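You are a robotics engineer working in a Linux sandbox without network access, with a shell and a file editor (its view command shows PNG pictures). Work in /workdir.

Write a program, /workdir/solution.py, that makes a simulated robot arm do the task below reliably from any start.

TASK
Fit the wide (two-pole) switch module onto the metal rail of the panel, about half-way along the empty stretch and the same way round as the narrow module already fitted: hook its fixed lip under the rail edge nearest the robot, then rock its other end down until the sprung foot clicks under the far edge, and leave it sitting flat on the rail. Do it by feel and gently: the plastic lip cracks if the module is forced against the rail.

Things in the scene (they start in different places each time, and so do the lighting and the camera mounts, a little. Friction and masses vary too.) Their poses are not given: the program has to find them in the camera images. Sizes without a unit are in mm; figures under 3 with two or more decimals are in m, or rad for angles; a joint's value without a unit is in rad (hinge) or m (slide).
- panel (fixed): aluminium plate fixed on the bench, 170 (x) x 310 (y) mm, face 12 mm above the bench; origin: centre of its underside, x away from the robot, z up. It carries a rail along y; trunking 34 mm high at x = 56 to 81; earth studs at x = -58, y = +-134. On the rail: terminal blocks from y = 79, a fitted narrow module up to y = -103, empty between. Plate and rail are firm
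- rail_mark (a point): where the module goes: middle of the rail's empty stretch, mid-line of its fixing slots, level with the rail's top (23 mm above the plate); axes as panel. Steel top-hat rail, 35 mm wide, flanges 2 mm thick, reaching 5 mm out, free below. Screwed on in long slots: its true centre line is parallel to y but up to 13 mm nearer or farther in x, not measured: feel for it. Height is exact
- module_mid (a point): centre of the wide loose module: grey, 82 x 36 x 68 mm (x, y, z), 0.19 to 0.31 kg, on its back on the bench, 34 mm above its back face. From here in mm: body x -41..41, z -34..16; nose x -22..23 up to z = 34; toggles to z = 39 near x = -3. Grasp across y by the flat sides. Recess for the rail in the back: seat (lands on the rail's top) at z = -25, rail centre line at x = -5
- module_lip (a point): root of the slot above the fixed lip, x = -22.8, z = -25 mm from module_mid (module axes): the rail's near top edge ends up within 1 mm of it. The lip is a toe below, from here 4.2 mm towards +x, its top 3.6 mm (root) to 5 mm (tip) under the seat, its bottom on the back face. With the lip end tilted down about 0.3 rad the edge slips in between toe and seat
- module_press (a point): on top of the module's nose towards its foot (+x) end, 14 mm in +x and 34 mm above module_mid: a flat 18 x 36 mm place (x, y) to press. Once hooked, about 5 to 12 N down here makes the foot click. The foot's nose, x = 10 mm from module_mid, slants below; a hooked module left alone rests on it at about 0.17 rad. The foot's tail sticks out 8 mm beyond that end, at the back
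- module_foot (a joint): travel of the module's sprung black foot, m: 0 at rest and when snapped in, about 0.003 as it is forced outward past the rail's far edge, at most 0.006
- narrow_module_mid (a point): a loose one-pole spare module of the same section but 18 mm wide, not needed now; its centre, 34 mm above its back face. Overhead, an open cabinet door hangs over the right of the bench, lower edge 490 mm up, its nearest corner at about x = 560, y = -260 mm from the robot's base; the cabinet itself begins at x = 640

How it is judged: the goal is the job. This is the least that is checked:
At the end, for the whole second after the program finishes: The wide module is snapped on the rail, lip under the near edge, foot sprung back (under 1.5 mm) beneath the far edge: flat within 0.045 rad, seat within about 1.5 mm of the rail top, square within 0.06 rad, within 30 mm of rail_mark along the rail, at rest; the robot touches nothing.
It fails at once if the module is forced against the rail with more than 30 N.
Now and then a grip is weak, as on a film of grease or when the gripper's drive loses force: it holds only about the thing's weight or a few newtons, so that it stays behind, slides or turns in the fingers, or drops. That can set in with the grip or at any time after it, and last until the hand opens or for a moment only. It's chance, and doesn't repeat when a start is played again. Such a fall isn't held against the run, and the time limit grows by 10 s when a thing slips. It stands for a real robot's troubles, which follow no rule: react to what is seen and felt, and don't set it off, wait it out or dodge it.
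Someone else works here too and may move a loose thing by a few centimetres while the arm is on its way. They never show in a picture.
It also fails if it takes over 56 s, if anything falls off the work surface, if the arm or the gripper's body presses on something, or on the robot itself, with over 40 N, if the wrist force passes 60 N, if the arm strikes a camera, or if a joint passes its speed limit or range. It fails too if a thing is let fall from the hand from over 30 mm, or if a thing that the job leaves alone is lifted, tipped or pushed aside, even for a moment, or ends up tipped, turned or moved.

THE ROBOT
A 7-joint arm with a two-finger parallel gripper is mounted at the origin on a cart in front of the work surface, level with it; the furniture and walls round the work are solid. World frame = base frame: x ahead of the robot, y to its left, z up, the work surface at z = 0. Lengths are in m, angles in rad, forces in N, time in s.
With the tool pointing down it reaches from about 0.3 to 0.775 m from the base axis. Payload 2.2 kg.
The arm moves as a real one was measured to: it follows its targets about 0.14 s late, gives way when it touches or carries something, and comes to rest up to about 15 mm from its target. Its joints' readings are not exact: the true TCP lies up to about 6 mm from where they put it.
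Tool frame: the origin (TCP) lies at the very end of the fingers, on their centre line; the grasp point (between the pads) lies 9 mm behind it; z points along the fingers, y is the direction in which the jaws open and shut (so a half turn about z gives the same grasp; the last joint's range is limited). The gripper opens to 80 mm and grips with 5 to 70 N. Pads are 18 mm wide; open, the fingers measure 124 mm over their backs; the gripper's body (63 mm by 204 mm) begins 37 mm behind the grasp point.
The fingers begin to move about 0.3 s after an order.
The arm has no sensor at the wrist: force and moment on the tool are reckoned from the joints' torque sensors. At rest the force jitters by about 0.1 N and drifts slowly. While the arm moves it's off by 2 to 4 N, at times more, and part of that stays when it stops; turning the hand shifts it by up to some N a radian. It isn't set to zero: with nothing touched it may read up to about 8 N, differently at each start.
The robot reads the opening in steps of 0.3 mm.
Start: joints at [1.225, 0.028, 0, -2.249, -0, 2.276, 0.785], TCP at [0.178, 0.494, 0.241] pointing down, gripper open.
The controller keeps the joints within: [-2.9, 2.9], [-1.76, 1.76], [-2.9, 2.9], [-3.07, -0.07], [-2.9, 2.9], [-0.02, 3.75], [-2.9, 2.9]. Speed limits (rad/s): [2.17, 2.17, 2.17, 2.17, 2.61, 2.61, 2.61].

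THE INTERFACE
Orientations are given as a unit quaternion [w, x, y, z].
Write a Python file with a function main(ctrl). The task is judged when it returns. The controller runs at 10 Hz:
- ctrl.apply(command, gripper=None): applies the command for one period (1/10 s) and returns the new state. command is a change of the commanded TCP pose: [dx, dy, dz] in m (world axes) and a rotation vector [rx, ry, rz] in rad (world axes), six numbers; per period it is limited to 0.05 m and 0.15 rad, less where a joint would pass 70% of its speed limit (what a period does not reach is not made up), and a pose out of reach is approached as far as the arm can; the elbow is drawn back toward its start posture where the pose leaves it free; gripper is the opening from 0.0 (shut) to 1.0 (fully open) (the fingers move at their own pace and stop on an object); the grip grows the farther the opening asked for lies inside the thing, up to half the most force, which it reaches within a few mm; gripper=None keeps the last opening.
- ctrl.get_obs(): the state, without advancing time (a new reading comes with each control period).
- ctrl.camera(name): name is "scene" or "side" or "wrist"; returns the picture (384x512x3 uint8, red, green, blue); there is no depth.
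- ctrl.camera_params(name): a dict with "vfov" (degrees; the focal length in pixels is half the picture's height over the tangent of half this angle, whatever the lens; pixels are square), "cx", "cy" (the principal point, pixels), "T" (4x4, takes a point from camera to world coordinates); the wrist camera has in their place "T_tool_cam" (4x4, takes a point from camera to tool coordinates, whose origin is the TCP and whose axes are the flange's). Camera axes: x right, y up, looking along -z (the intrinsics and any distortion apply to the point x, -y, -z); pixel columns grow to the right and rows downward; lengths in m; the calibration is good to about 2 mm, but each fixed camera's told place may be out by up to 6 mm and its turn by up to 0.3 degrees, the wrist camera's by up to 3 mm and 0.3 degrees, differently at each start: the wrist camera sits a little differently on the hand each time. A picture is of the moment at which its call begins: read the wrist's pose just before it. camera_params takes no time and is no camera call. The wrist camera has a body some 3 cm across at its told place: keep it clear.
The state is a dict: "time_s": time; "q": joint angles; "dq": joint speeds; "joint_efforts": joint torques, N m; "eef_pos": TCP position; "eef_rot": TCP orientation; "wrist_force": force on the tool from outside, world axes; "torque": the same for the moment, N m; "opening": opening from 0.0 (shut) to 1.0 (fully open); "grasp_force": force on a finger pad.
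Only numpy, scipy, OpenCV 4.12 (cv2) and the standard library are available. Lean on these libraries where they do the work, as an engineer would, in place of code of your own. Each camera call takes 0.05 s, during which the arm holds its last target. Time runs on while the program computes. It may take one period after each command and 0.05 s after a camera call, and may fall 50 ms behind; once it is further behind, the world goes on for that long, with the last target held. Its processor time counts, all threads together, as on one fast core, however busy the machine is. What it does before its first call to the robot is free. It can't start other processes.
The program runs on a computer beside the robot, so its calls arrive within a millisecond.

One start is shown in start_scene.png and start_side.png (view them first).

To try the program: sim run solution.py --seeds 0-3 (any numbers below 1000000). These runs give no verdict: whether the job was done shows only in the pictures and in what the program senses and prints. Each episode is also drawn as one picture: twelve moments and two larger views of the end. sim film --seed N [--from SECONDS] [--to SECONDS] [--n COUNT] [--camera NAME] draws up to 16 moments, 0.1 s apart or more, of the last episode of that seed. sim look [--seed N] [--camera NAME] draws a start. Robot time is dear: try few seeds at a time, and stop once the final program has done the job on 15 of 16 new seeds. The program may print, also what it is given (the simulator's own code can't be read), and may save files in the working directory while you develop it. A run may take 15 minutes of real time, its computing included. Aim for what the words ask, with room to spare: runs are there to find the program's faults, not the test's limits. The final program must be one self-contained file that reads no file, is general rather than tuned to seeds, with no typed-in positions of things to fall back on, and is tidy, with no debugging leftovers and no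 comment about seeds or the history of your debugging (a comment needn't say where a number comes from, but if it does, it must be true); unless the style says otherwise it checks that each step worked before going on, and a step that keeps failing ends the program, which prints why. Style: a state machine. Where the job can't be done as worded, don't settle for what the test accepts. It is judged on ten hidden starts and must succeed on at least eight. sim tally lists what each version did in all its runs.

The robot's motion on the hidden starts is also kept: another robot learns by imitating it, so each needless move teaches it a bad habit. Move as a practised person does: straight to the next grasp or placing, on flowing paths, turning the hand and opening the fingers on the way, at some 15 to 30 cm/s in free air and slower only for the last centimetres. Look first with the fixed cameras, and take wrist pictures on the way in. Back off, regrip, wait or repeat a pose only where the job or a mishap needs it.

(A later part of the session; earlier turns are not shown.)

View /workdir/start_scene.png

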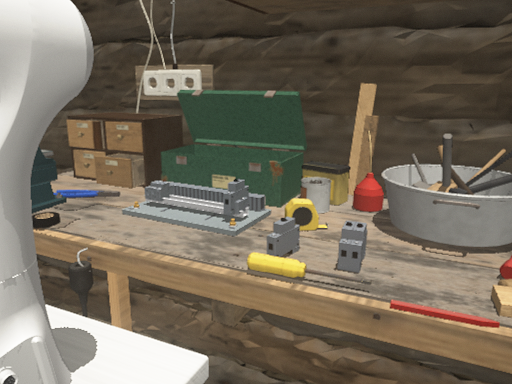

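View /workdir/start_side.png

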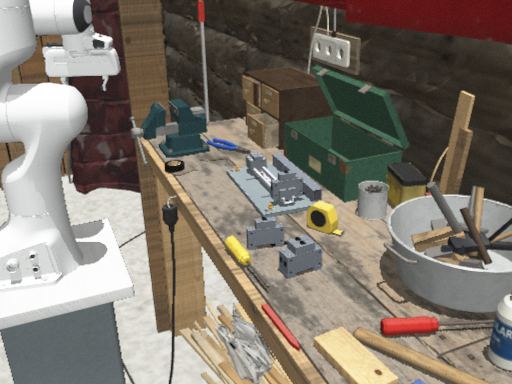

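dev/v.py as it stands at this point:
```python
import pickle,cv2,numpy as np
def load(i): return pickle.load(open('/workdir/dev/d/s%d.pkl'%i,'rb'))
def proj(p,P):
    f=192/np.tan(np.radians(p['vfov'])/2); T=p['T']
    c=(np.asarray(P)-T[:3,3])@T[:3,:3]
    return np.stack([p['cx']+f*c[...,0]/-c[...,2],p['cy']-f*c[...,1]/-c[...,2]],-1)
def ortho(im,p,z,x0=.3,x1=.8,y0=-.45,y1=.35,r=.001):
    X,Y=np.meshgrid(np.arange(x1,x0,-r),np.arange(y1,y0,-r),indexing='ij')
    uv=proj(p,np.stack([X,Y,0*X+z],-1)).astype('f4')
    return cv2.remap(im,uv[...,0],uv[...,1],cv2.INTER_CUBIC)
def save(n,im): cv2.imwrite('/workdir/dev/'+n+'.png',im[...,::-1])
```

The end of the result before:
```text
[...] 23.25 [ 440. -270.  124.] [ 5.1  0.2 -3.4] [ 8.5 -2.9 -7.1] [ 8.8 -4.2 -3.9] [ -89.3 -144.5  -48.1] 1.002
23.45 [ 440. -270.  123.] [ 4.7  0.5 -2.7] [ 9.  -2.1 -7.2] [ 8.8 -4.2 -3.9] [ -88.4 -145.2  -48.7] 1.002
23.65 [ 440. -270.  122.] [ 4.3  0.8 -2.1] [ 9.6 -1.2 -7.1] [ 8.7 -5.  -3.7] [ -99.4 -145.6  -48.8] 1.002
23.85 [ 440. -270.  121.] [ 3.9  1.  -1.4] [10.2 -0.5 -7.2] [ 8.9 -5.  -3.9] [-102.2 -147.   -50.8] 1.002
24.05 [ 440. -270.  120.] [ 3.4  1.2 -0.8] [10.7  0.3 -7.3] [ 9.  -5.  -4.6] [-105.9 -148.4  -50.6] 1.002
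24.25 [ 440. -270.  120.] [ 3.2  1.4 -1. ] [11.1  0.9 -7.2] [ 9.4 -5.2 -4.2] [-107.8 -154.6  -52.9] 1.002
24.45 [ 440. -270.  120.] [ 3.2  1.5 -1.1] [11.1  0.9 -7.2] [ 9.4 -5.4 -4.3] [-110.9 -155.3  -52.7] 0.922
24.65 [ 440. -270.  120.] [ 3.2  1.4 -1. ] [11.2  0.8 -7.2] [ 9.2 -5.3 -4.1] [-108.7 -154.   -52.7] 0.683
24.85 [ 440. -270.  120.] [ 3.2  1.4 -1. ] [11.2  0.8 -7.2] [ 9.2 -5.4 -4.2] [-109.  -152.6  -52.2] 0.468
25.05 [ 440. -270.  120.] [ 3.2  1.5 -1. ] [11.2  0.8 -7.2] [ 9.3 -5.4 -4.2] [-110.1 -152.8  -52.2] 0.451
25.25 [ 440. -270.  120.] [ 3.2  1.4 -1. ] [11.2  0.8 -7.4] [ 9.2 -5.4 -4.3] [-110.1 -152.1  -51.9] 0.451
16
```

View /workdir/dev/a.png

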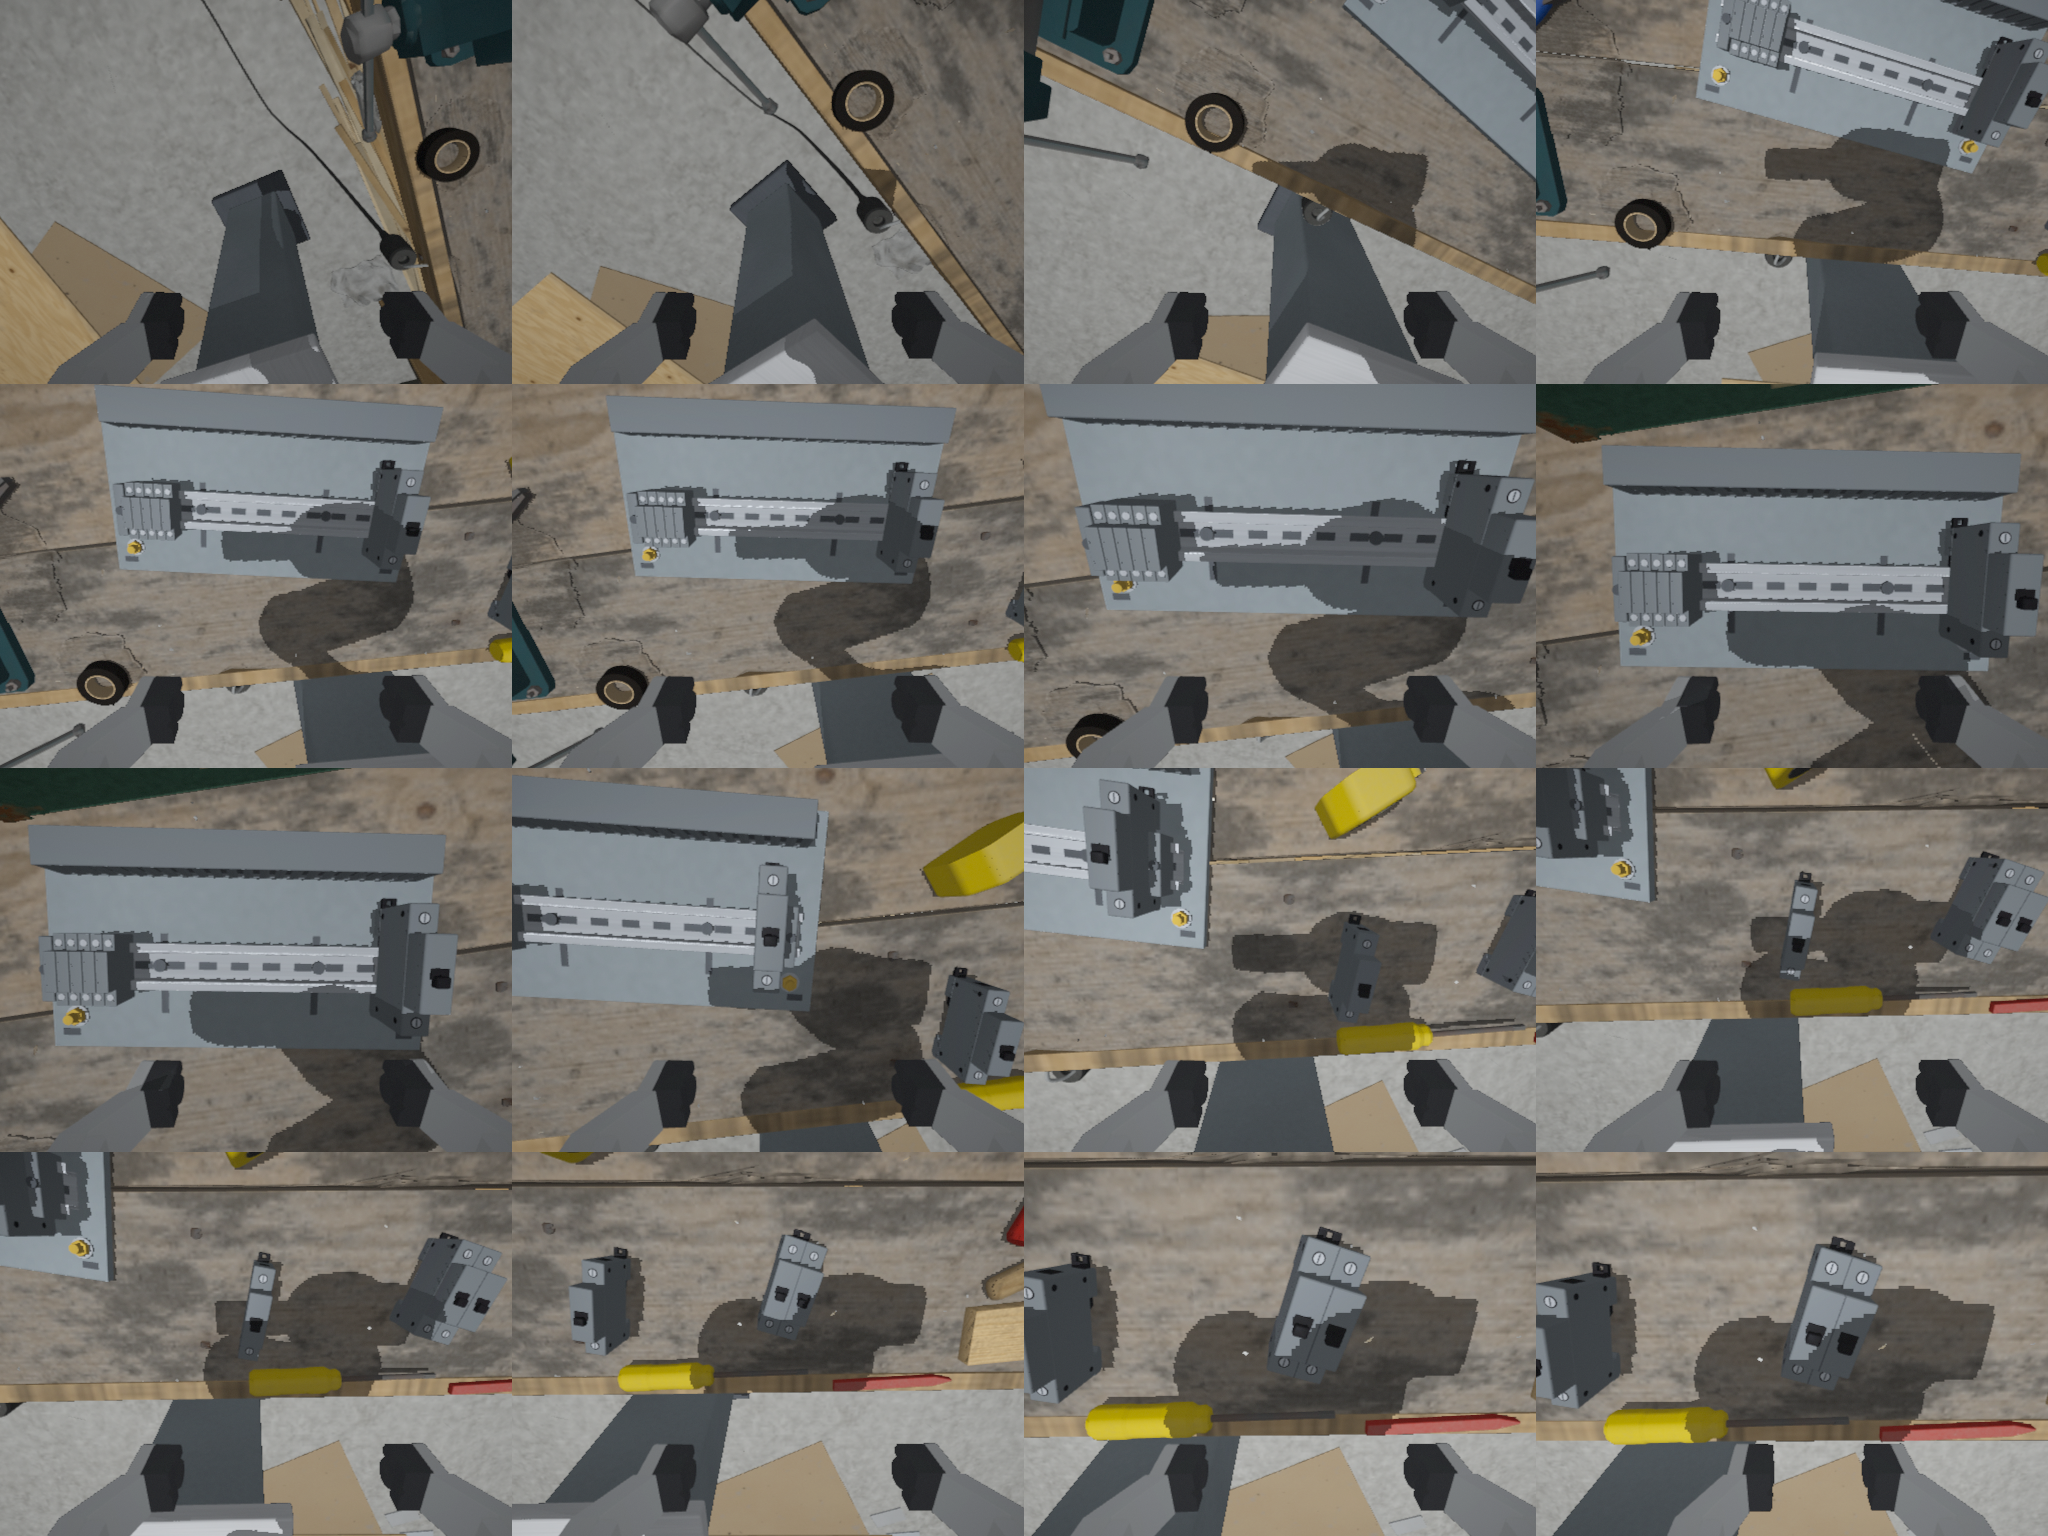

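```bash
cd /workdir/dev; python3 - <<'E'
from v import *
log,pics,wp=pickle.load(open('d/e0.pkl','rb'))
z=lambda i,y0,y1,x0,x1,k:cv2.resize(np.clip(pics[i][1][y0:y1,x0:x1]*1.4,0,255).astype('u1'),None,fx=k,fy=k,interpolation=cv2.INTER_CUBIC)
save('a',np.vstack([z(7,50,300,0,512,3),z(6,0,250,0,512,3)]))
save('b',np.vstack([np.hstack([z(14,60,260,200,400,4),z(12,50,250,312,512,4)]),np.hstack([z(13,50,250,0,200,4),z(10,0,200,0,200,4)])]))
E
```

View /workdir/dev/a.png

View /workdir/dev/b.png

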